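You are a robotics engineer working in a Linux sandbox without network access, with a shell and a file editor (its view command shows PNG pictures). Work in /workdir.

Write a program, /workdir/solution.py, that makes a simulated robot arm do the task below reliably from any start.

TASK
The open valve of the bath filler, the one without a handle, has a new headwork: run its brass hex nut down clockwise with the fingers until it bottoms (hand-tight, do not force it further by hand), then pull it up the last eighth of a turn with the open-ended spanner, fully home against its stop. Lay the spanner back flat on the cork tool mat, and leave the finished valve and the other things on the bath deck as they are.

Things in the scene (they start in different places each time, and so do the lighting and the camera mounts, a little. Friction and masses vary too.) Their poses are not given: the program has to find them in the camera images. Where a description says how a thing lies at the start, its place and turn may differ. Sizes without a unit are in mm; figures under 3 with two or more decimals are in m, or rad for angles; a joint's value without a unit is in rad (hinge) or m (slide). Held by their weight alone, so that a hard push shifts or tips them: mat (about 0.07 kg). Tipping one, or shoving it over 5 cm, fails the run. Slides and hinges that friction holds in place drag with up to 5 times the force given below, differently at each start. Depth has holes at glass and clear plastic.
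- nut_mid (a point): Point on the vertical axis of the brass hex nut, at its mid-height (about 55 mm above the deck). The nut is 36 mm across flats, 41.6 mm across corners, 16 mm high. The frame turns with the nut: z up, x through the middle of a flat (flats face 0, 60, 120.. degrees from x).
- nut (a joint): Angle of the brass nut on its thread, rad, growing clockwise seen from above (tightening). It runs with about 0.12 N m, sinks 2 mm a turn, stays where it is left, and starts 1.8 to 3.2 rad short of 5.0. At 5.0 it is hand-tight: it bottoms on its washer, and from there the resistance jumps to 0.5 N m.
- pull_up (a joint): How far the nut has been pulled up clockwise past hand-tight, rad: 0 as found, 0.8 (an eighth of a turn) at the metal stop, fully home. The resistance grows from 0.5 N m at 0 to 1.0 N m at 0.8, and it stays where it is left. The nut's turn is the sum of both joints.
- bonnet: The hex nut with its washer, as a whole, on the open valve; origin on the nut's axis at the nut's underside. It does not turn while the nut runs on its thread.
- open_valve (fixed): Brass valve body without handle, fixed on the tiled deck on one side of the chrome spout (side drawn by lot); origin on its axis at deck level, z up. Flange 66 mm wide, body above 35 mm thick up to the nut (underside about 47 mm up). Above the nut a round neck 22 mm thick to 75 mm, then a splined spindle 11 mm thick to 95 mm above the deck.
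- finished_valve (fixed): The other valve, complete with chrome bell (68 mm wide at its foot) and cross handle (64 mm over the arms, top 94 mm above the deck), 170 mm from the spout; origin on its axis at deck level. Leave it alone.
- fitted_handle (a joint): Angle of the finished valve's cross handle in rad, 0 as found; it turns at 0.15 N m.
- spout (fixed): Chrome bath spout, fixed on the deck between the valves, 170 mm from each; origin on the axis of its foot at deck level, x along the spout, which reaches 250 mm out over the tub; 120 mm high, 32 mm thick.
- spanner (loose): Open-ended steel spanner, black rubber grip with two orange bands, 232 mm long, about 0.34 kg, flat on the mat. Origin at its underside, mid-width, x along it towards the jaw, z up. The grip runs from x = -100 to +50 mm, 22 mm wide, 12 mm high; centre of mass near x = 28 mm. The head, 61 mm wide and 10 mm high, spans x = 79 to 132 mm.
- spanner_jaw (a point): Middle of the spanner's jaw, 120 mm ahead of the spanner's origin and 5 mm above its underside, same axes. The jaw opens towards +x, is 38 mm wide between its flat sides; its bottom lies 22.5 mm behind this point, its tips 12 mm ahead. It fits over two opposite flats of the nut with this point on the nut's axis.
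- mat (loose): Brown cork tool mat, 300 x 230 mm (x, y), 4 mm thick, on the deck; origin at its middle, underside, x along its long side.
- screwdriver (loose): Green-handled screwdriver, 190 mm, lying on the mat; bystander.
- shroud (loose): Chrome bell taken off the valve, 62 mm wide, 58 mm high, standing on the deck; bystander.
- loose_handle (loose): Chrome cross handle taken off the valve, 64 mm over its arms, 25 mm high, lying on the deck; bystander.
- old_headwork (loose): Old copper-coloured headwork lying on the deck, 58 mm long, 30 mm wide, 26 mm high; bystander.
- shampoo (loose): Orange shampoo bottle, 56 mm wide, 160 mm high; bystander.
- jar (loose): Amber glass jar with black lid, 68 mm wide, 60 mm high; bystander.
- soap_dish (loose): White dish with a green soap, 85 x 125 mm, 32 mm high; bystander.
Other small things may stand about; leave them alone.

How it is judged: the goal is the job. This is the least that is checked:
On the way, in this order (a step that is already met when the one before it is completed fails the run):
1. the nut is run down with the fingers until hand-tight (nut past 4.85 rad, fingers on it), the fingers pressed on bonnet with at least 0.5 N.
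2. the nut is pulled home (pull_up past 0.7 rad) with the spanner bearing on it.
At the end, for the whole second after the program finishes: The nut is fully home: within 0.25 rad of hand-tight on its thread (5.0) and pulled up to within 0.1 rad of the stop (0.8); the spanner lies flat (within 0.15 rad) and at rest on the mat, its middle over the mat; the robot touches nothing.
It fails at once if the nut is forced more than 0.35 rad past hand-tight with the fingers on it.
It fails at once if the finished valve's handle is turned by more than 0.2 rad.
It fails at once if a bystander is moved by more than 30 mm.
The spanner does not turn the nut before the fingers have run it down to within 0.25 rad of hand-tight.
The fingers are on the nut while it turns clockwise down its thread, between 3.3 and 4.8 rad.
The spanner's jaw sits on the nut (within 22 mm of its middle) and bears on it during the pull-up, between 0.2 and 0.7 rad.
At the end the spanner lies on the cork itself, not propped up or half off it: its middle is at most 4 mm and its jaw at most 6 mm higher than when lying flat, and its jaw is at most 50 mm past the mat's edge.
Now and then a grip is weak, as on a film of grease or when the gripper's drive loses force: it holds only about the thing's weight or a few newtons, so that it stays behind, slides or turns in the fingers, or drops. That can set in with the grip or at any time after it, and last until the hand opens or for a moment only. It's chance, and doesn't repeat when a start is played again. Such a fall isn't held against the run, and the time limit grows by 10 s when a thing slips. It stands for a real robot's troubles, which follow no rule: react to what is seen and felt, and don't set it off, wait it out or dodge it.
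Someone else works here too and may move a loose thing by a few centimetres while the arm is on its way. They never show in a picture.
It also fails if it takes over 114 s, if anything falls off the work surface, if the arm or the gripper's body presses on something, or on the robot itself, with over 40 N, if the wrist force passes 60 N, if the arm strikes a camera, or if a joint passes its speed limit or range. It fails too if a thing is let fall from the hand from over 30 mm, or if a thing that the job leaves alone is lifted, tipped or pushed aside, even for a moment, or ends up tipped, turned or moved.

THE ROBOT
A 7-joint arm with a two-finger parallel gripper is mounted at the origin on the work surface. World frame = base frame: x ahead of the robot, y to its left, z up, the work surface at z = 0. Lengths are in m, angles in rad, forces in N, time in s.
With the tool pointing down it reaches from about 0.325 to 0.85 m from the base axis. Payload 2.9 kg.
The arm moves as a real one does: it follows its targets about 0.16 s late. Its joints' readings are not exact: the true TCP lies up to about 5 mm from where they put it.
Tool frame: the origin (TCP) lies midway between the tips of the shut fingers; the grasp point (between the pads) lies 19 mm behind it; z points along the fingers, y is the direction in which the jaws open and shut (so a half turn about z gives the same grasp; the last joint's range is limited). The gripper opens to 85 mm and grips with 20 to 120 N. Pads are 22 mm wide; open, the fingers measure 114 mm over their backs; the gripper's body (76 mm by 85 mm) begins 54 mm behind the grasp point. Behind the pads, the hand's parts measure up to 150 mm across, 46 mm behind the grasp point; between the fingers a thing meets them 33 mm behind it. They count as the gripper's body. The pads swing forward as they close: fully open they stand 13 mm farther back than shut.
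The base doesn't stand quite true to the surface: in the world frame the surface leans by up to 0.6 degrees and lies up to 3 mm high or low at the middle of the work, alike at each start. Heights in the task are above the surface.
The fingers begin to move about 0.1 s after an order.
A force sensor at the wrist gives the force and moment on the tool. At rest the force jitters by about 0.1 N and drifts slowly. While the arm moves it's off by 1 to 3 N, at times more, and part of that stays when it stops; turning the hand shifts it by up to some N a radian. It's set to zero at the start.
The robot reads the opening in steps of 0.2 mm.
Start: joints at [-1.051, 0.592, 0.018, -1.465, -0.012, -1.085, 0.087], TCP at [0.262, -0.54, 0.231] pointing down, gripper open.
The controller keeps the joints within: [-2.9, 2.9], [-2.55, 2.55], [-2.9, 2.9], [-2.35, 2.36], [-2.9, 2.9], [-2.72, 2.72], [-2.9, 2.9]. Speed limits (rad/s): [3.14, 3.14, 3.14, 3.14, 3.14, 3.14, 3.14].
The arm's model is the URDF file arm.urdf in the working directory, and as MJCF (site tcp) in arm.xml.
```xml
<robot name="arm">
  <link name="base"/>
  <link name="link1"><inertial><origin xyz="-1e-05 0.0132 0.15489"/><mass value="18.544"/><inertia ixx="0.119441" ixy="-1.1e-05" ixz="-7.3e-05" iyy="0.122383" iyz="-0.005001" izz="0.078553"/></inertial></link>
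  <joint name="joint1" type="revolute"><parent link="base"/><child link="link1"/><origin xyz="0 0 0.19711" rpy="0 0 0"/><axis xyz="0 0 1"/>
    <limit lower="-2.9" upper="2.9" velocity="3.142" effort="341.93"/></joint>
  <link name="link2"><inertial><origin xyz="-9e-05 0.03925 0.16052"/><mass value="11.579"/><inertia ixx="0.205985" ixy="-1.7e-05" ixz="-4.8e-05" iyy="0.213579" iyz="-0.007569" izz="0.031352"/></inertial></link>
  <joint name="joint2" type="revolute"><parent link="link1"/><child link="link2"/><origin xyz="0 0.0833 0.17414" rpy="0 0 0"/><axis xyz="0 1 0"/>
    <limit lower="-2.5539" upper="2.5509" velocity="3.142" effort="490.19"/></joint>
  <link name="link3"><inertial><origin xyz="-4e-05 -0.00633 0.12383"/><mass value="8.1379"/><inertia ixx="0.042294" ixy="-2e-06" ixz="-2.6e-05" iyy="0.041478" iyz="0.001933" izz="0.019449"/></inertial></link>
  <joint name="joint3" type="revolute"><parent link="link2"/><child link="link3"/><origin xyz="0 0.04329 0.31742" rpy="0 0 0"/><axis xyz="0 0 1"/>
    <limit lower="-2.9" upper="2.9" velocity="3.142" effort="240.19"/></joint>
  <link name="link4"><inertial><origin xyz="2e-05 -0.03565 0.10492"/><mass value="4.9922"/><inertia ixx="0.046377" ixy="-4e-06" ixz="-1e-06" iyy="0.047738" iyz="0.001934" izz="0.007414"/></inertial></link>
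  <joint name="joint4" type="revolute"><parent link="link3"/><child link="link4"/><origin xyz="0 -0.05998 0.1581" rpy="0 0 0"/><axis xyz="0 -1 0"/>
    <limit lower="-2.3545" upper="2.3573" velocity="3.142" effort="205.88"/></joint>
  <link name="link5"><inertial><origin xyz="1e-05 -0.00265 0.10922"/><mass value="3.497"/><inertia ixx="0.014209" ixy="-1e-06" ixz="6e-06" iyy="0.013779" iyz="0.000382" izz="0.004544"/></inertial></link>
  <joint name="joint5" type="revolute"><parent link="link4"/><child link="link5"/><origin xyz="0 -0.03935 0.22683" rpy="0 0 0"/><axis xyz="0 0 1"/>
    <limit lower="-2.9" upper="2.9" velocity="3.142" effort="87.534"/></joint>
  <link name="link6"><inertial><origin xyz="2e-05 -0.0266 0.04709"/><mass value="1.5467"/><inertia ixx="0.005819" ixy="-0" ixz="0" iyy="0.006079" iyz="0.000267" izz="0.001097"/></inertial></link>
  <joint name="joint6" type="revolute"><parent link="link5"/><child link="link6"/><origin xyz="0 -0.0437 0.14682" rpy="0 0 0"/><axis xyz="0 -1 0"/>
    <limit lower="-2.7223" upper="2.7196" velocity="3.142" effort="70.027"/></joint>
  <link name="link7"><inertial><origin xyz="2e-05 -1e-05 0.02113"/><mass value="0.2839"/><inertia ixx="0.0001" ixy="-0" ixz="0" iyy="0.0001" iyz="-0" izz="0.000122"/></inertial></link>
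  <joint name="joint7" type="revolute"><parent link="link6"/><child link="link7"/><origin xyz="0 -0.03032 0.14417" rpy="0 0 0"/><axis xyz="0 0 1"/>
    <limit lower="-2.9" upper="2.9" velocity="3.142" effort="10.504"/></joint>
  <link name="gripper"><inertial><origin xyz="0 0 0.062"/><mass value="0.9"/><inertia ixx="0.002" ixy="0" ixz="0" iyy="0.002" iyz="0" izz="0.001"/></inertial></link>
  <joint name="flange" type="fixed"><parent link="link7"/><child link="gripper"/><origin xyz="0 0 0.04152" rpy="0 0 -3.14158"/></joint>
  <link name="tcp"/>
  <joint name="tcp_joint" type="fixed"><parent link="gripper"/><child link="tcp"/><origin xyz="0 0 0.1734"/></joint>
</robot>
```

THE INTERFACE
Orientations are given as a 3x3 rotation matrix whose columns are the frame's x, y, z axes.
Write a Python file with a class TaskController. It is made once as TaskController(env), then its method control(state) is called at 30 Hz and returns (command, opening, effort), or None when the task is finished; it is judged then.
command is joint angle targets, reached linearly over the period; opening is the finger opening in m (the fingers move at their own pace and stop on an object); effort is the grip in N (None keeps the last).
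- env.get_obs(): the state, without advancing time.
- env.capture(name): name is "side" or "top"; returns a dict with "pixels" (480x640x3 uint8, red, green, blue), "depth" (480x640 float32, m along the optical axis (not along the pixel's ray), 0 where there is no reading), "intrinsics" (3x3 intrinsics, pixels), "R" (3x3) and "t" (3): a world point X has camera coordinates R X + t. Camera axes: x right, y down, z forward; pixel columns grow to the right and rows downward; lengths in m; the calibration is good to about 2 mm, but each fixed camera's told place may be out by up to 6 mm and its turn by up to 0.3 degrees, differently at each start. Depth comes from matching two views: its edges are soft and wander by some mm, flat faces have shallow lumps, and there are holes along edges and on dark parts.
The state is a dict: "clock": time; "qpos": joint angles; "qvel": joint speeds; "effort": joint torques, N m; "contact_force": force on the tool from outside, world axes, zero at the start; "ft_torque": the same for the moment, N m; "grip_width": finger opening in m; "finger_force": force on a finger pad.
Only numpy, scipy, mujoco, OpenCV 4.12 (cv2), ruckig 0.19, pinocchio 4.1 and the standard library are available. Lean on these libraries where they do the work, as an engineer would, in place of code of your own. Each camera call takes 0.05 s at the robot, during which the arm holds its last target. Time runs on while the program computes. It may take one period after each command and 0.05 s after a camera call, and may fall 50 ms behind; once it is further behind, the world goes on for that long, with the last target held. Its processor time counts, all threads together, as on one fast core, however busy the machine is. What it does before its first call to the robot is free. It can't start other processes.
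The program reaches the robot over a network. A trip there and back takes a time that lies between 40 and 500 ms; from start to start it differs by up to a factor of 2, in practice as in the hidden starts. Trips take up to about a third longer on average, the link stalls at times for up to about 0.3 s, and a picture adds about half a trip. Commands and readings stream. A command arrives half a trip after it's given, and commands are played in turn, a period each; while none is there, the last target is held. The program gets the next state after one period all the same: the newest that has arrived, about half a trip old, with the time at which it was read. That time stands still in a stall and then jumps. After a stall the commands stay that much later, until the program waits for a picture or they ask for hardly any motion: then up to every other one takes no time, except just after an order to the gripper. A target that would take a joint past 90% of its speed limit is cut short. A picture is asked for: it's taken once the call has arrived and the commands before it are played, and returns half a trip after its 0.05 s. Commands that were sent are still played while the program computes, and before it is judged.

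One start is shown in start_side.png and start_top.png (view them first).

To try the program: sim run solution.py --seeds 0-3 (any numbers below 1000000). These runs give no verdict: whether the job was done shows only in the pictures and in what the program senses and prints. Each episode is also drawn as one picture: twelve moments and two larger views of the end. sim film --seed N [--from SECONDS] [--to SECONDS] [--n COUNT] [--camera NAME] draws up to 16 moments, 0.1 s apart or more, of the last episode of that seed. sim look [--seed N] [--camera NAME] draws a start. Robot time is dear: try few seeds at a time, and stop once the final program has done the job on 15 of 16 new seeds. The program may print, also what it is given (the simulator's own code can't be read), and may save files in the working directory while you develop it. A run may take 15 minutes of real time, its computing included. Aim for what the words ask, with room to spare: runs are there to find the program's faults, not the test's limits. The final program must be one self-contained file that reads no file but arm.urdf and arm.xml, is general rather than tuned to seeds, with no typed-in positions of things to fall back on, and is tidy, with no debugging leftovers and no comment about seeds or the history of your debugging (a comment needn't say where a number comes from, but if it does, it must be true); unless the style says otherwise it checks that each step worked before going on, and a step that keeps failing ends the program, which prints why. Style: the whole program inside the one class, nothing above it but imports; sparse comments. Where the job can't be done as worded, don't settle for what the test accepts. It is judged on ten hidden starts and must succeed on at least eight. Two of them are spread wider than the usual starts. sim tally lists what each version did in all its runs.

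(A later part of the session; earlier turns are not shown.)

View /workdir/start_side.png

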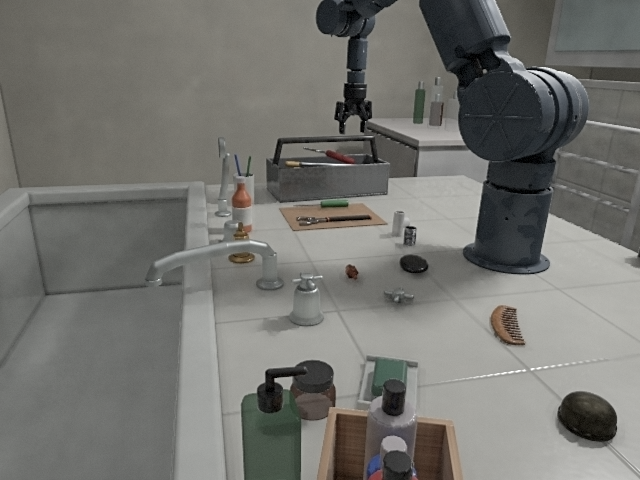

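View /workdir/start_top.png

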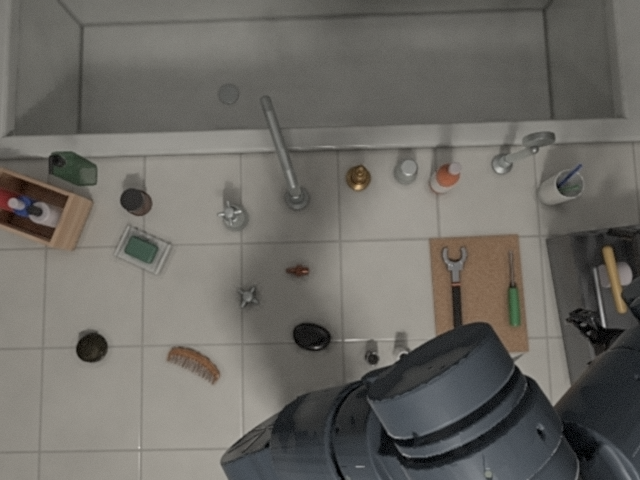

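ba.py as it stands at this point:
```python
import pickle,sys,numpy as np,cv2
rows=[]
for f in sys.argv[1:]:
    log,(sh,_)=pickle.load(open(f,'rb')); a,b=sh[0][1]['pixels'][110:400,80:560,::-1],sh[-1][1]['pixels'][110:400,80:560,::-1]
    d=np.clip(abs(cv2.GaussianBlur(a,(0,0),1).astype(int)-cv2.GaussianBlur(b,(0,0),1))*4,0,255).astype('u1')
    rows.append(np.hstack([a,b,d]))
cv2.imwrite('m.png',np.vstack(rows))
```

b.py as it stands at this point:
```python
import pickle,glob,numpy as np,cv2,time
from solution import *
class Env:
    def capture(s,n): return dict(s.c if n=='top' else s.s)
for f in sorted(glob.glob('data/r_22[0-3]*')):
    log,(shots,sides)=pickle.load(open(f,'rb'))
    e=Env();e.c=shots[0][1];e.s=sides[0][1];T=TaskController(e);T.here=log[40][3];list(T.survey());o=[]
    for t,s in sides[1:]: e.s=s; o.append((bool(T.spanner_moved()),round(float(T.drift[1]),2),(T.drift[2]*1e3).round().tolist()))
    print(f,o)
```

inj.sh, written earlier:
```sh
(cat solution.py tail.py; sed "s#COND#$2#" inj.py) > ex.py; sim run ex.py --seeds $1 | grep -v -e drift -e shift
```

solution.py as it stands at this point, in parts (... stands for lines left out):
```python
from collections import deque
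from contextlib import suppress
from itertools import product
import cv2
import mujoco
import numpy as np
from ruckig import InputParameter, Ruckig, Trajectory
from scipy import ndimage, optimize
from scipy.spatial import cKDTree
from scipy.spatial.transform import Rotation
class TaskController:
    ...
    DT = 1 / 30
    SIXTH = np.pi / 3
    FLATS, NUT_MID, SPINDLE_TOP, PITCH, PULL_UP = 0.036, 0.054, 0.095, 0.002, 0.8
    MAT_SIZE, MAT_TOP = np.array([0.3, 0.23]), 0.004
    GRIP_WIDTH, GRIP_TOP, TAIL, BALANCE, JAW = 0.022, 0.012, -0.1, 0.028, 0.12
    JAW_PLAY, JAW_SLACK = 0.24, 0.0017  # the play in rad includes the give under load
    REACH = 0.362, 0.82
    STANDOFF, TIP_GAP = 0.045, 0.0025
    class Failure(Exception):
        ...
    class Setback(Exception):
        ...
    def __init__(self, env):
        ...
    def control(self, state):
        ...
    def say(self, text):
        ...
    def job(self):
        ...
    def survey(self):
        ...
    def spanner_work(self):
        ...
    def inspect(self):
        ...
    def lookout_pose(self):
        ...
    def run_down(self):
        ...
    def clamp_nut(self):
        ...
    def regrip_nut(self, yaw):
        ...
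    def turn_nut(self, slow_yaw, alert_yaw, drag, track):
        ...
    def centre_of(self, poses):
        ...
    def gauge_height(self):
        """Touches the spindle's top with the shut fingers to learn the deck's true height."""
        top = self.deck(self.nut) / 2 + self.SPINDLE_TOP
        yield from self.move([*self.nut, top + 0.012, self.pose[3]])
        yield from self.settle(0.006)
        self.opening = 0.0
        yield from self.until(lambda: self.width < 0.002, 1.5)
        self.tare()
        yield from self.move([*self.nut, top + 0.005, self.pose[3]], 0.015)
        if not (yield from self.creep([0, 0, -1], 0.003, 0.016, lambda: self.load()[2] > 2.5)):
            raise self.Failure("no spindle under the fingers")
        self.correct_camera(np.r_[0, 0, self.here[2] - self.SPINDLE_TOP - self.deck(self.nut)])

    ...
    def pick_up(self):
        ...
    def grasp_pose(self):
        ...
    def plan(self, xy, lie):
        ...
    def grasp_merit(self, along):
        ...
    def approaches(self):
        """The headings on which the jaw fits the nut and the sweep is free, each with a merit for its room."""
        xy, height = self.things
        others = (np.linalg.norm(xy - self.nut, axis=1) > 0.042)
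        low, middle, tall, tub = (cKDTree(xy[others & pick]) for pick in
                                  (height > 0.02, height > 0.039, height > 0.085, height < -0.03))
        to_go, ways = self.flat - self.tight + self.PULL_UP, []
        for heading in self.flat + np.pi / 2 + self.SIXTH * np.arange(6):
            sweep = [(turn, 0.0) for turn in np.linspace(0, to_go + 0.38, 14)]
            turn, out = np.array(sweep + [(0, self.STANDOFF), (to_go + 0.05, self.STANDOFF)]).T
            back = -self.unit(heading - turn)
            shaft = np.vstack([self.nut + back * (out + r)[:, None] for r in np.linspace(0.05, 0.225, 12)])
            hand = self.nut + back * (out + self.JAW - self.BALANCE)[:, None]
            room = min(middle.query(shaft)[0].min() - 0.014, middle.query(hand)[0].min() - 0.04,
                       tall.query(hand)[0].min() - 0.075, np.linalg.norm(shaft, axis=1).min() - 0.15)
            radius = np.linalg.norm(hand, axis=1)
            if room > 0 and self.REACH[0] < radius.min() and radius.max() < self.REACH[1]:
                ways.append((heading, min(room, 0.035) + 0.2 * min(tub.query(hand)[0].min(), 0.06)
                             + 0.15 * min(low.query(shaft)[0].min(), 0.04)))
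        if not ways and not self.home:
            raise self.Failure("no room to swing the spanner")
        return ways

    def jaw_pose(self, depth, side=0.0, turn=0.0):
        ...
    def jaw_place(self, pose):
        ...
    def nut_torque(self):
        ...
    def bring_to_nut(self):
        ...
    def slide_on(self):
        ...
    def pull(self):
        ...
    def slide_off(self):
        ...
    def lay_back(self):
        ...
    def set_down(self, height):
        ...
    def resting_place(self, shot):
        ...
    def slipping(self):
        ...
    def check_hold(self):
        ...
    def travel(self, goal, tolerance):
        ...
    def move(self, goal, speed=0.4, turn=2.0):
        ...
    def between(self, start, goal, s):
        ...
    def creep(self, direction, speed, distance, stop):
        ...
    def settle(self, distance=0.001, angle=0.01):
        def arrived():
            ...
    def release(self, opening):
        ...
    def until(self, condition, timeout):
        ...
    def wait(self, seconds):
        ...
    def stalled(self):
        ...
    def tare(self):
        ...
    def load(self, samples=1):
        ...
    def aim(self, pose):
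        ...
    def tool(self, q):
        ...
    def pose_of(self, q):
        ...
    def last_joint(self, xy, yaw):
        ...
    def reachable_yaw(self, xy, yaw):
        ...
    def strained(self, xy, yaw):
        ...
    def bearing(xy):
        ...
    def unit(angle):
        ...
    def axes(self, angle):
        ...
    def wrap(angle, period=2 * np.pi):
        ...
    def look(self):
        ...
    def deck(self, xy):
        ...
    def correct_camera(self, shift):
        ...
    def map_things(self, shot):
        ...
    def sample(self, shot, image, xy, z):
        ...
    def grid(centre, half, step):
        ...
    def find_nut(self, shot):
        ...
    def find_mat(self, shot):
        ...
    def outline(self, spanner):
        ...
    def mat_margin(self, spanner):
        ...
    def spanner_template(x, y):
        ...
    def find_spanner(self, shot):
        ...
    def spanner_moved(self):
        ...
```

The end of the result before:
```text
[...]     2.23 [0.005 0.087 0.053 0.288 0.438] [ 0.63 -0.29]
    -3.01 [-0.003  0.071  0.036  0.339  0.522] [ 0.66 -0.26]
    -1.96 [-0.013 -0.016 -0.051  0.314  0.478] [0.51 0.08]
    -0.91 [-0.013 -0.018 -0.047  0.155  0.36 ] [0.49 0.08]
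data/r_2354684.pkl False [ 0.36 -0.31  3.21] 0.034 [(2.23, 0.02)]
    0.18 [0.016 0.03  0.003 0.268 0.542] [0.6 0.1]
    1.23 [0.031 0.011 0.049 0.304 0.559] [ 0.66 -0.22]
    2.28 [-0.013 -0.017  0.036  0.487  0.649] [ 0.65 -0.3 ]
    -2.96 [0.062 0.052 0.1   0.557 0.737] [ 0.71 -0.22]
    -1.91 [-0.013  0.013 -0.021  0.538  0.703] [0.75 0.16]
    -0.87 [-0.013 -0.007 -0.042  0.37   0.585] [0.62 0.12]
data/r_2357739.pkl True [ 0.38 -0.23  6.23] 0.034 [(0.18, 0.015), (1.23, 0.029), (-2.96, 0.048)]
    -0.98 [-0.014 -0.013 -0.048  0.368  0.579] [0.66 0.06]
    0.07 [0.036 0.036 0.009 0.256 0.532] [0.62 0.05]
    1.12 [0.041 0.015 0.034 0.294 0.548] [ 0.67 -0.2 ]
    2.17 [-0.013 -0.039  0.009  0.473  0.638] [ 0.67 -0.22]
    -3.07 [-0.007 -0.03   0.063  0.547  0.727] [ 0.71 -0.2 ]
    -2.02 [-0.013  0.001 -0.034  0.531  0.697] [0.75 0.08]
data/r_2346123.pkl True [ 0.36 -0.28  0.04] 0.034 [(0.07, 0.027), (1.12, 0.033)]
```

```bash
cd /workdir; sed -i 's/np.linspace(0.05, 0.225, 12)/np.linspace(0.05, 0.213, 12)/' solution.py; cat > mc.py <<'E'
import pickle,glob,numpy as np,sys
from solution import *
class Env:
    def capture(s,n): return dict(s.c)
seen=set();tot=[]
for f in sorted(glob.glob('data/r_2[2-9]*')+glob.glob('data/r_2156*')):
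    log,(shots,sides)=pickle.load(open(f,'rb'))
    e=Env();e.c=shots[0][1];T=TaskController(e);T.here=log[40][3];list(T.survey())
    k=tuple((T.nut*50).round())
    if k in seen: continue
    seen.add(k);o=[]
    for fl in np.arange(0,1.04,.13):
        T.flat=fl;T.tight=fl+.07
        try: T.grasp_pose(); o.append(f"{max(m for _,m in T.ways)*1e3:3.0f}{'*' if T.awkward else ' '}")
        except T.Failure: o.append(' -- ')
    print(f,T.nut.round(2),*o)
E
python mc.py
```

```text
data/r_2156683.pkl [ 0.43 -0.01]  53   53   53*  53*  53   53   53   53 
data/r_2206032.pkl [0.65 0.17]  51   47   50   48   50   52   52   52 
data/r_2206515.pkl [0.58 0.29]  47   48   47   47   47   47   47   47 
data/r_2207430.pkl [ 0.66 -0.14]  53   53   44   33   25   34   44   53 
data/r_2210034.pkl [0.52 0.01]  53*  53   53   49   51*  53*  53*  53*
data/r_2227642.pkl [ 0.59 -0.04]  53*  51   47   47*  47*  50*  53*  53 
data/r_2228597.pkl [ 0.68 -0.03]  53   53   53   53   53   53   53   53 
data/r_2230222.pkl [0.62 0.23]  48   49   48   49   48   49   48   48 
data/r_2232739.pkl [0.56 0.27]  49   47   47   47   48   51   53   52 
data/r_2237471.pkl [0.46 0.31]  53   53   51   48   50   52   53   53 
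data/r_2238348.pkl [ 0.56 -0.01]  53   53   53   53   53   53   53   53 
data/r_2343514.pkl [0.55 0.3 ]  47   47   47   47   48   50   53   50 
data/r_2343858.pkl [0.48 0.25]  47   47   49   52   51   49   47   47 
data/r_2344823.pkl [0.56 0.21]  47   47   47   47   48   47   47   47 
data/r_2346123.pkl [ 0.66 -0.11]  53   53   53   52   40   30   38   48 
data/r_2352646.pkl [ 0.65 -0.03]  52   53   53   53   53   47   47   47 
data/r_2354684.pkl [ 0.44 -0.09]  53   53   53   53   53   28   18   51*
data/r_2357125.pkl [0.42 0.19]  53   53   53   47*  49*  52*  52   53 
data/r_2357739.pkl [ 0.67 -0.05]  48   49   47   47   49   48   48*  48
```

```bash
cd /workdir; (sh inj.sh 12 "tag=='pull' and self.jaw_place(self.here)[2]>0.5"; sh inj.sh 6 "tag.startswith('bring') and self.pose[1]>0.03"; sed -i 's/^STOP=.*/STOP=36/' tail.py; sh inj.sh 7 "tag.endswith('turn_nut') and self.q[6]>0";  sed -i 's/^STOP=.*/STOP=112/' tail.py) | tee out.txt; python ba.py $(grep -o 'data/r.*pkl' out.txt | head -2)
```

View /workdir/m.png

```text
seed 12: ran (114.62 s, 0.92 s of it while the program computed)
  peaks (forces smoothed over 0.04 s; joint_speed as a share of its limit): {'wrist_N': 19.0, 'joint_speed': 0.63}
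  printed:
    [  1.3 s] spanner [ 0.4573 -0.2967  0.3129] fit [1.007 0.015 0.014]
    [ 25.3 s] hand-tight after 2.86 rad
    [ 30.9 s] ways [(0.23, 0.047), (1.27, 0.053)] -> 1.27 flip 0 awkward False lever 0.092
    [ 46.0 s] jaw on the nut, 92 mm from the hand
    [ 48.5 s] INJECT
    [ 52.2 s] setback: the grip on the spanner gave way (25 mm, 3 N)
    [ 55.0 s] spanner [ 0.4687 -0.0794  0.6948] fit [1.089 0.012 0.016]
    [ 55.0 s] seen turn past tight 0.48 believed 0.54 margin -0.212
    [ 55.0 s] CHANGED [([0.55, 0.73], 14), ([0.49, -0.06], 18)] mat moved 2
    [ 55.0 s] ways [(-0.23, 0.047), (0.81, 0.048), (1.86, 0.053)] -> 1.86 flip 0 awkward True lever 0.092
    [ 77.3 s] spanner [ 0.4557 -0.2851  0.0876] fit [1.018 0.016 0.015]
    [ 77.3 s] seen turn past tight 0.51 believed 0.54 margin 0.028
    [ 77.3 s] CHANGED [] mat moved 4
    [ 77.3 s] ways [(-0.23, 0.047), (0.81, 0.053), (1.86, 0.053)] -> 0.81 flip 0 awkward False lever 0.092
    [ 94.4 s] jaw on the nut, 92 mm from the hand
    [ 97.2 s] at the stop with 1.3 N m, +0.07 rad from where it was expected
    [110.8 s] spanner [ 0.4616 -0.2812  0.093 ] fit [1.01  0.016 0.014]
    [110.8 s] seen turn past tight 0.86 believed 0.80 margin 0.033
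    [110.8 s] CHANGED [([0.55, 0.73], 15)] mat moved 6
    [110.8 s] done: the nut is home and the spanner lies on the mat
    data/r_2382191.pkl
seed 12 drawn, picture: /workdir/pics/film_43_12.png
1 run
seed 6: ran (103.37 s, 0.88 s of it while the program computed)
  peaks (forces smoothed over 0.04 s; joint_speed as a share of its limit): {'wrist_N': 25.57, 'joint_speed': 0.53}
  printed:
    [  1.2 s] spanner [ 0.4333 -0.2217  6.137 ] fit [0.896 0.015 0.015]
    [ 22.7 s] hand-tight after 1.85 rad
    [ 28.4 s] ways [(0.84, 0.047), (-2.3, 0.03), (-0.21, 0.047)] -> -0.21 flip 0 awkward False lever 0.092
    [ 37.5 s] INJECT
    [ 39.7 s] setback: the grip on the spanner gave way (0 mm, 0 N)
    [ 43.1 s] spanner [0.5228 0.0939 5.773 ] fit [0.879 0.013 0.011]
    [ 43.1 s] seen turn past tight 0.10 believed 0.09 margin -0.254
    [ 43.1 s] CHANGED [([0.46, 0.09], 41), ([0.44, 0.08], 41)] mat moved 1
    [ 43.1 s] ways [(0.84, 0.047), (-2.3, 0.026), (-0.21, 0.047)] -> -0.21 flip 0 awkward True lever 0.122
    [ 63.5 s] spanner [ 0.4183 -0.193   6.2013] fit [0.895 0.015 0.016]
    [ 63.5 s] seen turn past tight 0.07 believed 0.09 margin 0.030
    [ 63.5 s] CHANGED [([0.55, 0.76], 17), ([0.46, 0.09], 51), ([0.44, 0.08], 27)] mat moved 2
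    [ 63.5 s] ways [(0.84, 0.047), (-2.3, 0.027), (-0.21, 0.047)] -> -0.21 flip 0 awkward False lever 0.092
    [ 80.8 s] jaw on the nut, 88 mm from the hand
    [ 84.9 s] at the stop with 1.3 N m, +0.07 rad from where it was expected
    [ 99.9 s] spanner [ 0.4187 -0.1927  6.2216] fit [0.914 0.015 0.017]
    [ 99.9 s] seen turn past tight 0.82 believed 0.80 margin 0.031
    [ 99.9 s] CHANGED [([0.46, 0.09], 35), ([0.44, 0.08], 49)] mat moved 2
    [ 99.9 s] done: the nut is home and the spanner lies on the mat
    data/r_2400969.pkl
seed 6 drawn, picture: /workdir/pics/film_44_6.png
1 run
seed 7: ran (37.53 s, 0.23 s of it while the program computed)
  peaks (forces smoothed over 0.04 s; joint_speed as a share of its limit): {'wrist_N': 31.7, 'joint_speed': 0.64}
  printed:
    [  1.2 s] spanner [ 0.496  -0.2526  0.1646] fit [1.037 0.016 0.016]
    [ 24.5 s] INJECT
    [ 24.8 s] the fingers slipped on the nut
    [ 28.8 s] hand-tight after 2.58 rad
    [ 33.6 s] ways [(3.01, 0.053), (-2.23, 0.025)] -> 3.01 flip 3 awkward False lever 0.092
    data/r_2406283.pkl
seed 7 drawn, picture: /workdir/pics/film_45_7.png
1 run
```

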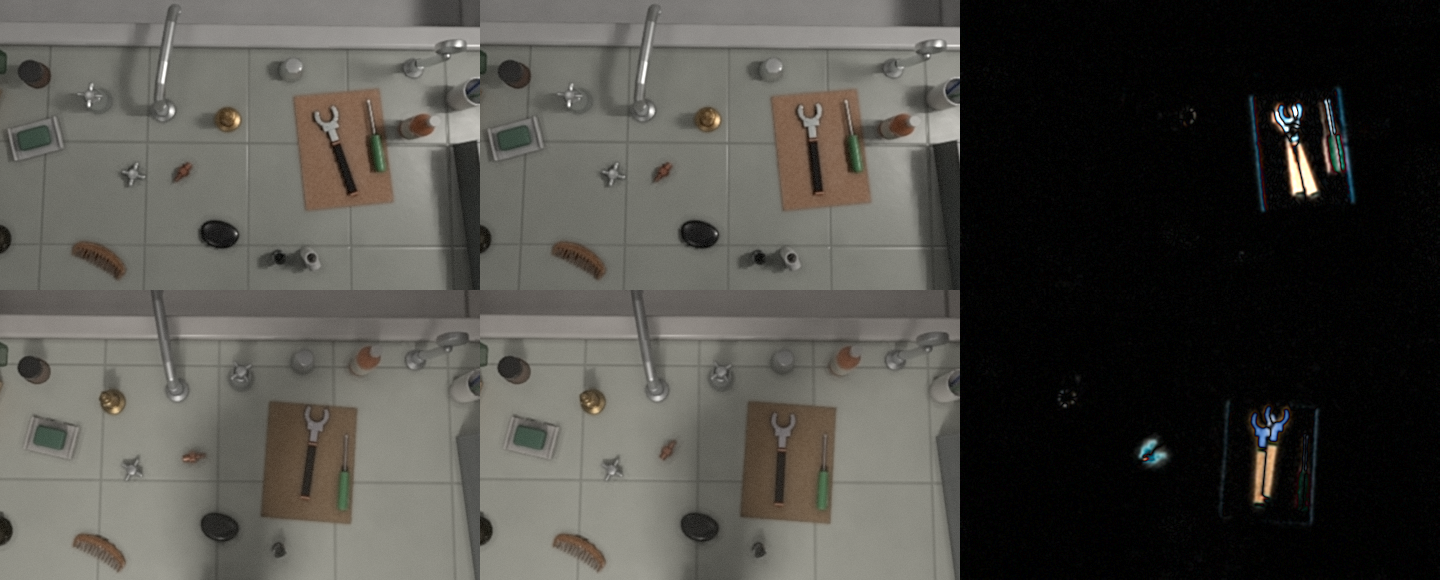

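```bash
cd /workdir; cat > b.py <<'E'
import pickle,glob,numpy as np,cv2
from solution import *
class Env:
    def capture(s,n): return dict(s.c)
R=[]
for f in sorted(glob.glob('data/r_2[2-9]*')):
    log,(shots,sides)=pickle.load(open(f,'rb'))
    e=Env();e.c=shots[0][1];T=TaskController(e);T.here=log[40][3];list(T.survey());sh=T.look()
    m=T.sample(sh,sh['hsv'],T.grid(T.mat[0],.1,.004),.004).reshape(-1,3);b=T.sample(sh,sh['hsv'],T.grid(T.nut,.014,.002),.06).reshape(-1,3);d=T.sample(sh,sh['hsv'],T.grid(np.array([.4,.1]),.2,.01),0).reshape(-1,3)
    R.append(np.r_[np.median(m,0),np.percentile(b[:,0],[10,90]),np.percentile(b[:,1],10),np.median(d[:,1]),T.fit[0]])
print('mat hsv, brass h10 h90 s10, deck s, fit');print(np.min(R,0).round(2),np.max(R,0).round(2))
E
python b.py; sed -i '/self\.fit = /d; /self\.drift = /d' solution.py; sed -i 's/top = self.deck(self.nut) \/ 2 + self.SPINDLE_TOP/top = max(self.deck(self.nut) \/ 2, 0) + self.SPINDLE_TOP/' solution.py; cat -n solution.py
```

```text
mat hsv, brass h10 h90 s10, deck s, fit
[12.   80.   88.   15.   17.   82.   16.    0.77] [ 16.   100.   125.    18.    19.   111.    27.     1.06]
     1	from collections import deque
     2	from contextlib import suppress
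     3	from itertools import product
     4	
     5	import cv2
     6	import mujoco
     7	import numpy as np
     8	from ruckig import InputParameter, Ruckig, Trajectory
     9	from scipy import ndimage, optimize
    10	from scipy.spatial import cKDTree
    11	from scipy.spatial.transform import Rotation
    12	
    13	
    14	class TaskController:
    15	    """Runs the valve's nut down by hand, pulls it home with the spanner and lays the spanner back.
    16	
    17	    Hand poses are (x, y, z, yaw) with the tool pointing down. Each step is a generator that
    18	    yields once per control period.
    19	    """
    20	
    21	    DT = 1 / 30
    22	    SIXTH = np.pi / 3
    23	    FLATS, NUT_MID, SPINDLE_TOP, PITCH, PULL_UP = 0.036, 0.054, 0.095, 0.002, 0.8
    24	    MAT_SIZE, MAT_TOP = np.array([0.3, 0.23]), 0.004
    25	    GRIP_WIDTH, GRIP_TOP, TAIL, BALANCE, JAW = 0.022, 0.012, -0.1, 0.028, 0.12
    26	    JAW_PLAY, JAW_SLACK = 0.24, 0.0017  # the play in rad includes the give under load
    27	    REACH = 0.362, 0.82
    28	    STANDOFF, TIP_GAP = 0.045, 0.0025
    29	
    30	    class Failure(Exception):
    31	        """Ends the program."""
    32	
    33	    class Setback(Exception):
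    34	        """Spoils one try with the spanner."""
    35	
    36	    def __init__(self, env):
    37	        cv2.setNumThreads(1)
    38	        self.env = env
    39	        self.model = mujoco.MjModel.from_xml_path("arm.xml")
    40	        self.data = mujoco.MjData(self.model)
    41	        self.opening, self.effort = 0.085, 30.0
    42	        self.wrenches, self.clocks = deque(maxlen=6), deque(maxlen=4)
    43	        self.plane, self.shift = None, np.zeros(3)
    44	        self.holding = self.home = self.doubted = False
    45	        self.steps = self.job()
    46	
    47	    def control(self, state):
    48	        self.width, self.pinch = state["grip_width"], state["finger_force"]
    49	        self.joints = np.array(state["qpos"])
    50	        self.here = self.pose_of(self.joints)
    51	        self.wrenches.append(np.r_[state["contact_force"], state["ft_torque"]])
    52	        self.clocks.append(state["clock"])
    53	        try:
    54	            next(self.steps)
    55	        except StopIteration:
    56	            return None
    57	        except self.Failure as why:
    58	            self.say(f"giving up: {why}")
    59	            return None
    60	        return self.q.copy(), self.opening, self.effort
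    61	
    62	    def say(self, text):
    63	        print(f"[{self.clocks[-1]:5.1f} s] {text}")
    64	
    65	    # The job
    66	
    67	    def job(self):
    68	        self.q, self.pose = self.joints.copy(), self.here.copy()
    69	        self.lookout = np.r_[0, -np.hypot(*self.pose[:2]), self.pose[2] + 0.03]
    70	        yield from self.move(self.lookout_pose())
    71	        yield from self.settle(0.02)
    72	        yield from self.survey()
    73	        yield from self.run_down()
    74	        yield from self.gauge_height()
    75	        for _ in range(6):
    76	            try:
    77	                yield from self.spanner_work()
    78	            except self.Setback as why:
    79	                self.say(f"setback: {why}")
    80	                with suppress(self.Setback):
    81	                    if self.holding and self.width > 0.012:
    82	                        yield from self.lay_back()
    83	                self.holding = False
    84	            if (yield from self.inspect()):
    85	                self.say("done: the nut is home and the spanner lies on the mat")
    86	                return
    87	        raise self.Failure("the work with the spanner keeps going wrong")
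    88	
    89	    def survey(self):
    90	        for _ in range(3):
    91	            shot = self.look()
    92	            self.map_things(shot)
    93	            nut, self.mat = self.find_nut(shot), self.find_mat(shot)
    94	            if nut and self.mat:
    95	                self.nut, self.flat = nut
    96	                self.spanner = self.find_spanner(shot)
    97	                if self.spanner is not None:
    98	                    self.witness = self.env.capture("side")
    99	                    return
   100	            yield
   101	        raise self.Failure("cannot find the nut, the mat and the spanner")
   102	
   103	    def spanner_work(self):
   104	        yield from self.pick_up()
   105	        if not self.home and not self.awkward:
   106	            yield from self.bring_to_nut()
   107	            try:
   108	                yield from self.slide_on()
   109	                yield from self.pull()
   110	            except self.Setback:
   111	                yield from self.slide_off()
   112	                raise
   113	            yield from self.slide_off()
   114	        yield from self.lay_back()
   115	
   116	    def inspect(self):
   117	        """Looks the work over from the side of the deck; true if nothing is left to do."""
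   118	        yield from self.travel(self.lookout_pose(), 0.02)
   119	        for _ in range(3):
   120	            shot = self.look()
   121	            self.map_things(shot)
   122	            self.mat = self.find_mat(shot) or self.mat
   123	            self.spanner = self.find_spanner(shot)
   124	            if self.spanner is not None:
   125	                break
   126	            yield
   127	        else:
   128	            raise self.Failure("cannot find the spanner")
   129	        self.witness = self.env.capture("side")
   130	        seen = [nut[1] for nut in map(self.find_nut, (shot, self.look())) if nut]
   131	        error = 0.0 if self.at_valve else np.angle(np.exp(6j * (np.array(seen) - self.flat)).sum()) / 6
   132	        if error > 0.14 or (abs(error) > 0.06 and not self.home):
   133	            self.say(f"the nut stands {error:+.2f} rad from where it was believed")
   134	            self.flat, self.home = self.flat + error, False
   135	        return self.home and not self.propped and self.mat_margin(self.spanner) > 0
   136	
   137	    def lookout_pose(self):
   138	        """Where the arm hides nothing of the deck from the camera above."""
   139	        return np.r_[self.lookout, self.pose[3] + self.bearing(self.lookout) - self.bearing(self.pose)]
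   140	
   141	    # By hand
   142	
   143	    def run_down(self):
   144	        start = np.arctan2(self.nut[1], self.nut[0]) + 1.0
   145	        yaw = start + self.wrap(self.flat + np.pi / 2 - start, self.SIXTH)
   146	        self.opening = 0.07
   147	        yield from self.travel([*self.nut, 0.115, yaw], 0.02)
   148	        yield from self.move([*self.nut, self.deck(self.nut) / 2 + self.NUT_MID - 0.005, yaw], 0.08)
   149	        yield from self.settle()
   150	        seen = self.nut.copy()
   151	        yield from self.clamp_nut()
   152	        first = self.here.copy()
   153	        yield from self.release(0.07)
   154	        yield from self.move([*first[:2], self.pose[2], yaw + self.SIXTH])
   155	        yield from self.settle()
   156	        yield from self.clamp_nut()
   157	        self.nut = self.centre_of([first, self.here])
   158	        if np.linalg.norm(self.nut - self.here[:2]) > 0.001 or self.width > self.FLATS + 0.0003:
   159	            yield from self.regrip_nut(self.pose[3])
   160	
   161	        origin, drag, track = self.here[3], [], []
   162	        for slips in range(5):
   163	            if (yield from self.turn_nut(origin - (0.9 if slips else 1.45), origin - 0.9, drag, track)):
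   164	                break
   165	            self.say("the fingers slipped on the nut")
   166	            yield from self.regrip_nut(track[-1][3] if track else origin)
   167	        else:
   168	            raise self.Failure("the fingers keep slipping on the nut")
   169	        self.tight = self.here[3] - np.pi / 2
   170	        yield from self.settle(angle=0.015)
   171	        self.flat = self.here[3] - np.pi / 2
   172	        self.nut = self.centre_of(track)
   173	        self.say(f"hand-tight after {origin - self.tight - np.pi / 2:.2f} rad")
   174	        yield from self.release(0.06)
   175	        self.correct_camera(np.r_[self.nut - seen, 0])
   176	
   177	    def clamp_nut(self):
   178	        """Closes slowly, giving way to the finger that touches first."""
   179	        self.effort = 25.0
   180	        self.tare()
   181	        across, held, shifts = self.unit(self.pose[3] + np.pi / 2), 0, 0
   182	        for _ in range(110):
   183	            push = self.load()[:2] @ across
   184	            if abs(push) > 3 and self.width > self.FLATS + 0.004 and shifts < 2:
   185	                shifts += 1
   186	                off = np.sign(push) * (self.width - self.FLATS) / 2 + (self.here - self.pose)[:2] @ across
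   187	                self.opening = self.width + 0.002
   188	                yield from self.move(self.pose + np.r_[across * off, 0, 0])
   189	                yield from self.wait(0.4)
   190	                yield from self.settle(0.0015)
   191	                self.opening = self.FLATS + 0.006
   192	            if not self.stalled():
   193	                self.opening = self.opening - 0.025 * self.DT if self.opening > self.FLATS else 0.0
   194	            held = held + 1 if self.opening == 0 and self.pinch > 10 else 0
   195	            if held > 6:
   196	                break
   197	            yield
   198	        if not self.FLATS - 0.003 < self.width < self.FLATS + 0.007:
   199	            raise self.Failure(f"the fingers closed to {self.width * 1e3:.0f} mm, not on the nut")
   200	
   201	    def regrip_nut(self, yaw):
   202	        """Grips afresh, and again if the opening shows that the pads are not on two flats."""
   203	        for _ in range(3):
   204	            yield from self.release(0.047)
   205	            yield from self.move([*self.nut, self.pose[2], yaw])
   206	            yield from self.settle()
   207	            yield from self.clamp_nut()
   208	            if self.width < self.FLATS + 0.0003:
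   209	                return
   210	            skew = np.pi / 6 - np.arccos(min((self.width + 0.0006) * np.cos(np.pi / 6) / self.FLATS, 1))
   211	            yaw += np.sign(self.load(6)[5]) * skew
   212	
   213	    def turn_nut(self, slow_yaw, alert_yaw, drag, track):
   214	        """Turns until the torque jumps (true) or the fingers lose the flats (false)."""
   215	        speed = 0.0
   216	        while self.q[6] < 2.8:
   217	            torque = self.load(2)[5]
   218	            if self.width > self.FLATS + 0.002 or self.pinch < 8:
   219	                return False
   220	            if self.here[3] < alert_yaw and drag and torque > np.median(drag[-90:]) + 0.18:
   221	                return True
   222	            if self.width < self.FLATS + 0.0003:
   223	                track.append(self.here)
   224	                drag.append(torque)
   225	            if not self.stalled():
   226	                speed += np.clip((0.9 if self.pose[3] > slow_yaw else 0.2) - speed, -0.12, 0.12)
   227	                step = speed * self.DT
   228	                self.aim([*self.nut, self.pose[2] - self.PITCH * step / (2 * np.pi), self.pose[3] - step])
   229	            yield
   230	        raise self.Failure("the nut does not bottom")
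   231	
   232	    def centre_of(self, poses):
   233	        """The point that lies midway between the pads in all these poses."""
   234	        poses = np.array(poses)
   235	        across = self.unit(poses[:, 3] + np.pi / 2)
   236	        return np.linalg.lstsq(across, (across * poses[:, :2]).sum(1), rcond=None)[0]
   237	
   238	    def gauge_height(self):
   239	        """Touches the spindle's top with the shut fingers to learn the deck's true height."""
   240	        top = max(self.deck(self.nut) / 2, 0) + self.SPINDLE_TOP
   241	        yield from self.move([*self.nut, top + 0.012, self.pose[3]])
   242	        yield from self.settle(0.006)
   243	        self.opening = 0.0
   244	        yield from self.until(lambda: self.width < 0.002, 1.5)
   245	        self.tare()
   246	        yield from self.move([*self.nut, top + 0.005, self.pose[3]], 0.015)
   247	        if not (yield from self.creep([0, 0, -1], 0.003, 0.016, lambda: self.load()[2] > 2.5)):
   248	            raise self.Failure("no spindle under the fingers")
   249	        self.correct_camera(np.r_[0, 0, self.here[2] - self.SPINDLE_TOP - self.deck(self.nut)])
   250	
   251	    # With the spanner
   252	
   253	    def pick_up(self):
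   254	        self.opening, self.effort = 0.05, 50.0  # a much harder grip makes the wrist chatter on the nut
   255	        pose = self.grasp_pose()
   256	        yield from self.travel(pose + [0, 0, 0.045, 0], 0.003)
   257	        if not self.doubted and self.spanner_moved():
   258	            self.doubted = True
   259	            raise self.Setback("the spanner has been moved")
   260	        self.doubted = False
   261	        yield from self.move(pose + [0, 0, 0.022, 0])
   262	        self.tare()
   263	        if (yield from self.creep([0, 0, -1], 0.015, 0.022, lambda: self.load()[2] > 5)):
   264	            raise self.Setback("the fingers landed on something")
   265	        yield from self.settle()
   266	        self.opening = 0.0
   267	        yield from self.until(lambda: self.width < self.GRIP_WIDTH + 0.001, 1.2)
   268	        yield from self.wait(0.15)
   269	        if abs(self.width - self.GRIP_WIDTH) > 0.005:
   270	            yield from self.release(0.05)
   271	            raise self.Setback("missed the spanner's grip")
   272	        self.holding = True
   273	        self.hang = self.here[2] - pose[2] + self.TIP_GAP
   274	        yield from self.move(self.pose + [0, 0, 0.018, 0], 0.06)
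   275	        yield from self.settle(0.002)
   276	        if self.slipping():
   277	            yield from self.set_down(0.018)
   278	            raise self.Setback("the spanner did not come up in a firm grip")
   279	        if self.at_valve:
   280	            yield from self.move(self.pose - np.r_[0.03 * self.unit(self.spanner[2]), 0, 0], 0.04)
   281	
   282	    def grasp_pose(self):
   283	        """Where to take the spanner; it is awkward if it must be laid out afresh before it can be used."""
   284	        along = max(np.arange(-0.072, 0.04, 0.01), key=self.grasp_merit)
   285	        xy = self.spanner[:2] + along * self.unit(self.spanner[2])
   286	        self.lever = self.JAW - along
   287	        self.ways = self.approaches()
   288	        merit, self.flip, self.heading, self.entry_yaw = self.plan(xy, self.spanner[2])
   289	        cramped = merit < min(max((m for _, m in self.ways), default=0) - 0.015, 0.02)
   290	        self.awkward = self.propped or cramped or abs(along - self.BALANCE) > 0.015
< truncated lines 293-545 >
....DT)):
   544	            if condition():
   545	                return
   546	            yield
   547	
   548	    def wait(self, seconds):
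   549	        yield from self.until(lambda: False, seconds)
   550	
   551	    def stalled(self):
   552	        return self.clocks[0] == self.clocks[-1]
   553	
   554	    def tare(self):
   555	        self.zero = np.mean(self.wrenches, axis=0)
   556	
   557	    def load(self, samples=1):
   558	        return np.mean(list(self.wrenches)[-samples:], axis=0) - self.zero
   559	
   560	    # Kinematics
   561	
   562	    def aim(self, pose):
   563	        self.pose = np.array(pose, float)
   564	        c, s = self.unit(pose[3])
   565	        attitude = np.array([[c, s, 0], [s, -c, 0], [0, 0, -1]])
   566	        jacobian, free = np.zeros((6, 7)), [0, 1, 3, 4, 5, 6]
   567	        for _ in range(10):
   568	            position, rotation = self.tool(self.q)
   569	            error = np.r_[self.pose[:3] - position, Rotation.from_matrix(attitude @ rotation.T).as_rotvec()]
   570	            if np.abs(error).max() < 1e-5:
   571	                break
   572	            mujoco.mj_comPos(self.model, self.data)
   573	            mujoco.mj_jacSite(self.model, self.data, jacobian[:3], jacobian[3:], 0)
   574	            self.q[free] += np.linalg.solve(jacobian[:, free], error)
   575	        if np.abs(error).max() > 1e-3 or (np.abs(self.q) > self.model.jnt_range[:, 1] - 0.01).any():
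   576	            raise self.Failure(f"the pose {self.pose.round(3)} is out of reach")
   577	
   578	    def tool(self, q):
   579	        self.data.qpos[:] = q
   580	        mujoco.mj_kinematics(self.model, self.data)
   581	        return self.data.site_xpos[0].copy(), self.data.site_xmat[0].reshape(3, 3).copy()
   582	
   583	    def pose_of(self, q):
   584	        position, rotation = self.tool(q)
   585	        near = q[0] - q[6]
   586	        return np.r_[position, near + self.wrap(np.arctan2(rotation[1, 0], rotation[0, 0]) - near)]
   587	
   588	    def last_joint(self, xy, yaw):
   589	        """Roughly the last joint's angle in a pose."""
   590	        return self.bearing(xy) - yaw + 0.11
   591	
   592	    def reachable_yaw(self, xy, yaw):
   593	        angle = self.last_joint(xy, yaw)
   594	        return yaw + angle - self.wrap(angle)
   595	
   596	    def strained(self, xy, yaw):
   597	        return abs(self.last_joint(xy, yaw)) > 2.78 or np.hypot(*xy) < self.REACH[0]
   598	
   599	    @staticmethod
   600	    def bearing(xy):
   601	        return np.arctan2(xy[1], xy[0])
   602	
   603	    @staticmethod
   604	    def unit(angle):
   605	        return np.stack([np.cos(angle), np.sin(angle)], axis=-1)
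   606	
   607	    def axes(self, angle):
   608	        return self.unit(angle + np.array([0, np.pi / 2]))
   609	
   610	    @staticmethod
   611	    def wrap(angle, period=2 * np.pi):
   612	        return (angle + period / 2) % period - period / 2
   613	
   614	    # Vision
   615	
   616	    def look(self):
   617	        """Takes a picture from above and adds each pixel's place and its height over the deck."""
   618	        shot = dict(self.env.capture("top"))
   619	        shot["t"] = shot["t"] - shot["R"] @ self.shift
   620	        K, depth = shot["intrinsics"], shot["depth"]
   621	        v, u = np.indices(depth.shape)
   622	        rays = np.dstack([(u - K[0, 2]) / K[0, 0], (v - K[1, 2]) / K[1, 1], np.ones(depth.shape)]) @ shot["R"]
   623	        eye = -shot["t"] @ shot["R"]
   624	        points = eye + rays * np.where(depth > 0, depth, (0.04 - eye[2]) / rays[..., 2])[..., None]
   625	        if self.plane is None:
   626	            deck = points[::3, ::3][abs(points[::3, ::3, 2]) < 0.025]
   627	            A, keep = np.c_[deck[:, :2], np.ones(len(deck))], np.ones(len(deck), bool)
   628	            for tolerance in (0.012, 0.007, 0.005, 0.004, 0.004):
   629	                self.plane = np.linalg.lstsq(A[keep], deck[keep, 2], rcond=None)[0]
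   630	                keep = abs(A @ self.plane - deck[:, 2]) < tolerance
   631	        height = np.where(depth > 0, points[..., 2] - self.deck(points[..., :2]), np.nan)
   632	        shot.update(xy=points[..., :2], height=height.astype(np.float32),
   633	                    hsv=cv2.cvtColor(cv2.blur(shot["pixels"], (2, 2)), cv2.COLOR_RGB2HSV))
   634	        return shot
   635	
   636	    def deck(self, xy):
   637	        return xy @ self.plane[:2] + self.plane[2]
   638	
   639	    def correct_camera(self, shift):
   640	        """Moves all that was and will be seen into the frame in which the arm reads its own place."""
   641	        self.shift += shift
   642	        self.plane[2] += shift[2] - self.plane[:2] @ shift[:2]
   643	        self.spanner[:2] += shift[:2]
   644	        self.mat = self.mat[0] + shift[:2], self.mat[1]
   645	        self.things = self.things[0] + shift[:2], self.things[1]
   646	        self.on_mat = self.on_mat + shift[:2]
   647	
   648	    def map_things(self, shot):
   649	        """Keeps the points that stand above or below the deck; wide holes in the depth may be glass."""
   650	        glass = ndimage.binary_opening(np.isnan(shot["height"]), np.ones((7, 7)))
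   651	        xy, height = shot["xy"], np.where(glass, 0.07, cv2.medianBlur(np.nan_to_num(shot["height"]), 3))
   652	        arm = (height > 0.3) | (height > self.here[2] - 0.03) & (np.linalg.norm(xy - self.here[:2], axis=2) < 0.12)
   653	        keep = (abs(height) > 0.012) & (np.isfinite(shot["height"]) | glass) & ~ndimage.maximum_filter(arm, 11)
   654	        self.things = xy[::2, ::2][keep[::2, ::2]], height[::2, ::2][keep[::2, ::2]]
   655	
   656	    def sample(self, shot, image, xy, z):
   657	        """Reads an image where it shows these places at height z."""
   658	        uv = (np.dstack([xy, self.deck(xy) + z]) @ shot["R"].T + shot["t"]) @ shot["intrinsics"].T
   659	        return cv2.remap(image, (uv[..., :2] / uv[..., 2:]).astype(np.float32), None, cv2.INTER_LINEAR)
   660	
   661	    @staticmethod
   662	    def grid(centre, half, step):
   663	        line = np.arange(-round(half / step), round(half / step) + 1) * step
   664	        return np.dstack(np.meshgrid(line, line, indexing="ij")) + centre
   665	
   666	    def find_nut(self, shot):
   667	        """The nut's axis and the direction that one of its flats faces, or None."""
   668	        hue, saturation, _ = cv2.split(shot["hsv"])
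   669	        brass = ((hue > 11) & (hue < 32) & (saturation > 70)).astype(np.float32)
   670	        height = np.nan_to_num(shot["height"], nan=0.035)
   671	        labels, _ = ndimage.label(ndimage.binary_opening((height > 0.04) & (height < 0.11) & (brass > 0)))
   672	        best, centre = 0.4, None
   673	        for label, box in enumerate(ndimage.find_objects(labels), 1):
   674	            blob = labels[box] == label
   675	            if 50 < blob.sum() < 500:
   676	                middle = shot["xy"][box][blob].mean(0)
   677	                xy = self.grid(middle, 0.045, 0.002)
   678	                radius, h = np.linalg.norm(xy - middle, axis=2), self.sample(shot, height, xy, 0.06)
   679	                score = (self.sample(shot, brass, xy, 0.03)[radius < 0.024].mean() * (h[radius < 0.014] > 0.05).mean()
   680	                         * (h[(radius > 0.028) & (radius < 0.04)] < 0.035).mean())
   681	                if score > best:
   682	                    best, centre = score, middle
   683	        if centre is None:
   684	            return None
   685	        for _ in range(3):
   686	            xy = self.grid(centre, 0.03, 0.001)
   687	            offset = (xy - centre) @ [1, 1j]
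   688	            solid = np.clip((self.sample(shot, height, xy, 0.058) - 0.028) / 0.024, 0, 1) * (abs(offset) < 0.028)
   689	            centre = (xy * solid[..., None]).sum((0, 1)) / solid.sum()
   690	        corners = (solid * (abs(offset) > 0.013) * np.exp(6j * np.angle(offset))).sum()
   691	        return centre, np.angle(corners) / 6 + np.pi / 6
   692	
   693	    def find_mat(self, shot):
   694	        """The mat's middle and the direction of its long side, or None unless it is seen whole."""
   695	        hue, saturation, _ = cv2.split(shot["hsv"])
   696	        cork = (hue > 4) & (hue < 22) & (saturation > 65) & (abs(shot["height"] - self.MAT_TOP) < 0.01)
   697	        labels, count = ndimage.label(ndimage.binary_opening(ndimage.binary_closing(cork), np.ones((3, 3))))
   698	        if not count:
   699	            return None
   700	        xy = shot["xy"][cork & (labels == np.bincount(labels.ravel())[1:].argmax() + 1)]
   701	        centre, size, degrees = cv2.minAreaRect(xy.astype(np.float32))
   702	        if np.abs(np.sort(size)[::-1] - self.MAT_SIZE).max() > 0.025:
   703	            return None
   704	        return np.array(centre), np.radians(degrees) + (np.pi / 2 if size[0] < size[1] else 0)
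   705	
   706	    def outline(self, spanner):
   707	        """Points round the spanner in the pose (x, y, heading)."""
   708	        side = [(x, 0.011) for x in np.linspace(self.TAIL, 0.07, 9)] + [(0.095, 0.03), (0.132, 0.03)]
   709	        along, across = np.r_[side, np.multiply(side, [1, -1])].T[..., None]
   710	        return spanner[:2] + along * self.unit(spanner[2]) + across * self.unit(spanner[2] + np.pi / 2)
   711	
   712	    def mat_margin(self, spanner):
   713	        centre, angle = self.mat
   714	        local = (self.outline(spanner) - centre) @ self.axes(angle).T
   715	        return (self.MAT_SIZE / 2 - abs(local)).min()
   716	
   717	    @staticmethod
   718	    def spanner_template(x, y):
   719	        """Weights for darkness and for height over the spanner's own frame, each summing to nothing."""
   720	        y = abs(y)
   721	        grip = np.maximum(abs(x + 0.025) - 0.065, y - 0.011)
   722	        head = np.maximum.reduce([np.hypot(x - 0.113, y) - 0.032, x - 0.132, np.minimum(x - 0.098, 0.019 - y)])
   723	        body = np.minimum(np.maximum(abs(x + 0.005) - 0.095, y - 0.011), head)
   724	        return [(d < 0) / (d < 0).sum() - (abs(d - 0.007) < 0.006) / (abs(d - 0.007) < 0.006).sum()
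   725	                for d in (grip, body)]
   726	
   727	    def find_spanner(self, shot):
   728	        """The spanner's (x, y, heading), or None; also notes how it lies and what else is on the mat."""
   729	        grey = cv2.cvtColor(shot["pixels"], cv2.COLOR_RGB2GRAY).astype(np.float32) + 1
   730	        height = np.nan_to_num(shot["height"], nan=0.012)
   731	        hidden = cv2.dilate((height > 0.07).astype(np.uint8), np.ones((5, 5), np.uint8)) > 0
   732	        dark = 1 - grey / cv2.morphologyEx(grey, cv2.MORPH_CLOSE, np.ones((19, 19), np.uint8))
   733	        smooth = cv2.blur(np.clip(height, 0, 0.07), (3, 3))
   734	        raised = np.clip(height - cv2.morphologyEx(smooth, cv2.MORPH_OPEN, np.ones((31, 31), np.uint8)), 0, 0.016) / 0.016
   735	        hue, saturation, value = cv2.split(shot["hsv"])
   736	        green = (hue > 45) & (hue < 90) & (saturation > 70) & (value > 45)
   737	        features = [np.select([hidden, green], [0.25, 0], f).astype(np.float32) for f in (dark, raised)]
   738	        level = self.MAT_TOP + self.GRIP_TOP
   739	
   740	        step = 0.004
   741	        xy, patch = self.grid((self.mat[0] + self.nut) / 2, 0.6, step), self.grid(0, 0.148, step)
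   742	        views = [self.sample(shot, cv2.blur(f, (3, 3)), xy, level) for f in features]
   743	        best = (-1,)
   744	        for angle in np.arange(0, 2 * np.pi, 0.1):
   745	            weights = self.spanner_template(patch @ self.unit(angle), patch @ self.unit(angle + np.pi / 2))
   746	            match = sum(cv2.matchTemplate(v, w.astype(np.float32), cv2.TM_CCORR) for v, w in zip(views, weights))
   747	            i, j = np.unravel_index(match.argmax(), match.shape)
   748	            best = max(best, (match[i, j], *xy[i + len(patch) // 2, j + len(patch) // 2], angle))
   749	
   750	        local = np.dstack(np.meshgrid(np.arange(-0.1155, 0.148, 0.002), np.arange(-0.047, 0.048, 0.002)))
   751	        weights = self.spanner_template(local[..., 0], local[..., 1])
   752	        on_grip = (abs(local[..., 0] + 0.025) < 0.065) & (abs(local[..., 1]) < 0.006)
   753	        place = lambda pose: pose[:2] + local @ self.axes(pose[2])
   754	        misfit = lambda pose: -sum((self.sample(shot, f, place(pose), level) * w).sum() for f, w in zip(features, weights))
   755	        pose = np.array(best[1:])
   756	        for _ in range(2):
   757	            simplex = pose + np.r_[[[0, 0, 0]], np.diag([0.004, 0.004, 0.04])]
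   758	            fit = optimize.minimize(misfit, pose, method="Nelder-Mead",
   759	                                    options=dict(initial_simplex=simplex, xatol=3e-4, fatol=1e-3))
   760	            pose = fit.x
   761	            tops = self.sample(shot, height, place(pose), level)
   762	            level = np.median(tops[on_grip])
   763	        if -fit.fun < 0.62:
   764	            return None
   765	        tail, neck = (np.median(tops[on_grip & (abs(local[..., 0] - x) < 0.02)]) for x in (-0.075, 0.025))
   766	        lying = self.MAT_TOP if self.mat_margin(pose) > -0.08 else 0.0
   767	        self.at_valve = np.linalg.norm(pose[:2] + self.JAW * self.unit(pose[2]) - self.nut) < 0.05
   768	        self.propped = (self.at_valve or max(tail, neck) > lying + self.GRIP_TOP + 0.007
   769	                        or (not lying and abs(tail - neck) > 0.004))
   770	        ends = np.maximum(np.array([tail, neck]) - self.GRIP_TOP, lying) if self.propped else [lying, lying]
   771	        self.underside = np.polyfit([-0.075, 0.025], ends, 1)
   772	        xy, h = self.things
   773	        others = cKDTree(np.r_[self.outline(pose), [pose[:2] + 0.1 * self.unit(pose[2])]]).query(xy)[0] > 0.022
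   774	        self.on_mat = xy[others & (h > 0) & (np.linalg.norm(xy - self.mat[0], axis=1) < 0.25)]
   775	        return pose
   776	
   777	    def spanner_moved(self):
   778	        """Whether the spanner has moved since it was found, seen from the side, under the hand."""
   779	        step, reach = 0.002, 30
   780	        axes = self.axes(self.spanner[2])
   781	        local = np.dstack(np.meshgrid(np.arange(-0.18, 0.2, step), np.arange(-0.094, 0.095, step)))
   782	        views = []
   783	        for shot in (self.witness, self.env.capture("side")):
   784	            grey = np.log(cv2.cvtColor(shot["pixels"], cv2.COLOR_RGB2GRAY).astype(np.float32) + 10)
   785	            detail = grey - cv2.GaussianBlur(grey, (0, 0), 4)
   786	            views.append(self.sample(shot, detail, self.spanner[:2] + local @ axes, self.underside[1] + 0.006))
   787	        match = cv2.matchTemplate(views[1], views[0][reach:-reach, reach:-reach], cv2.TM_CCOEFF_NORMED)
   788	        shift = step * np.subtract(np.unravel_index(match.argmax(), match.shape), reach)
   789	        return np.linalg.norm(shift) > 0.007 or match[reach, reach] < 0.8
```

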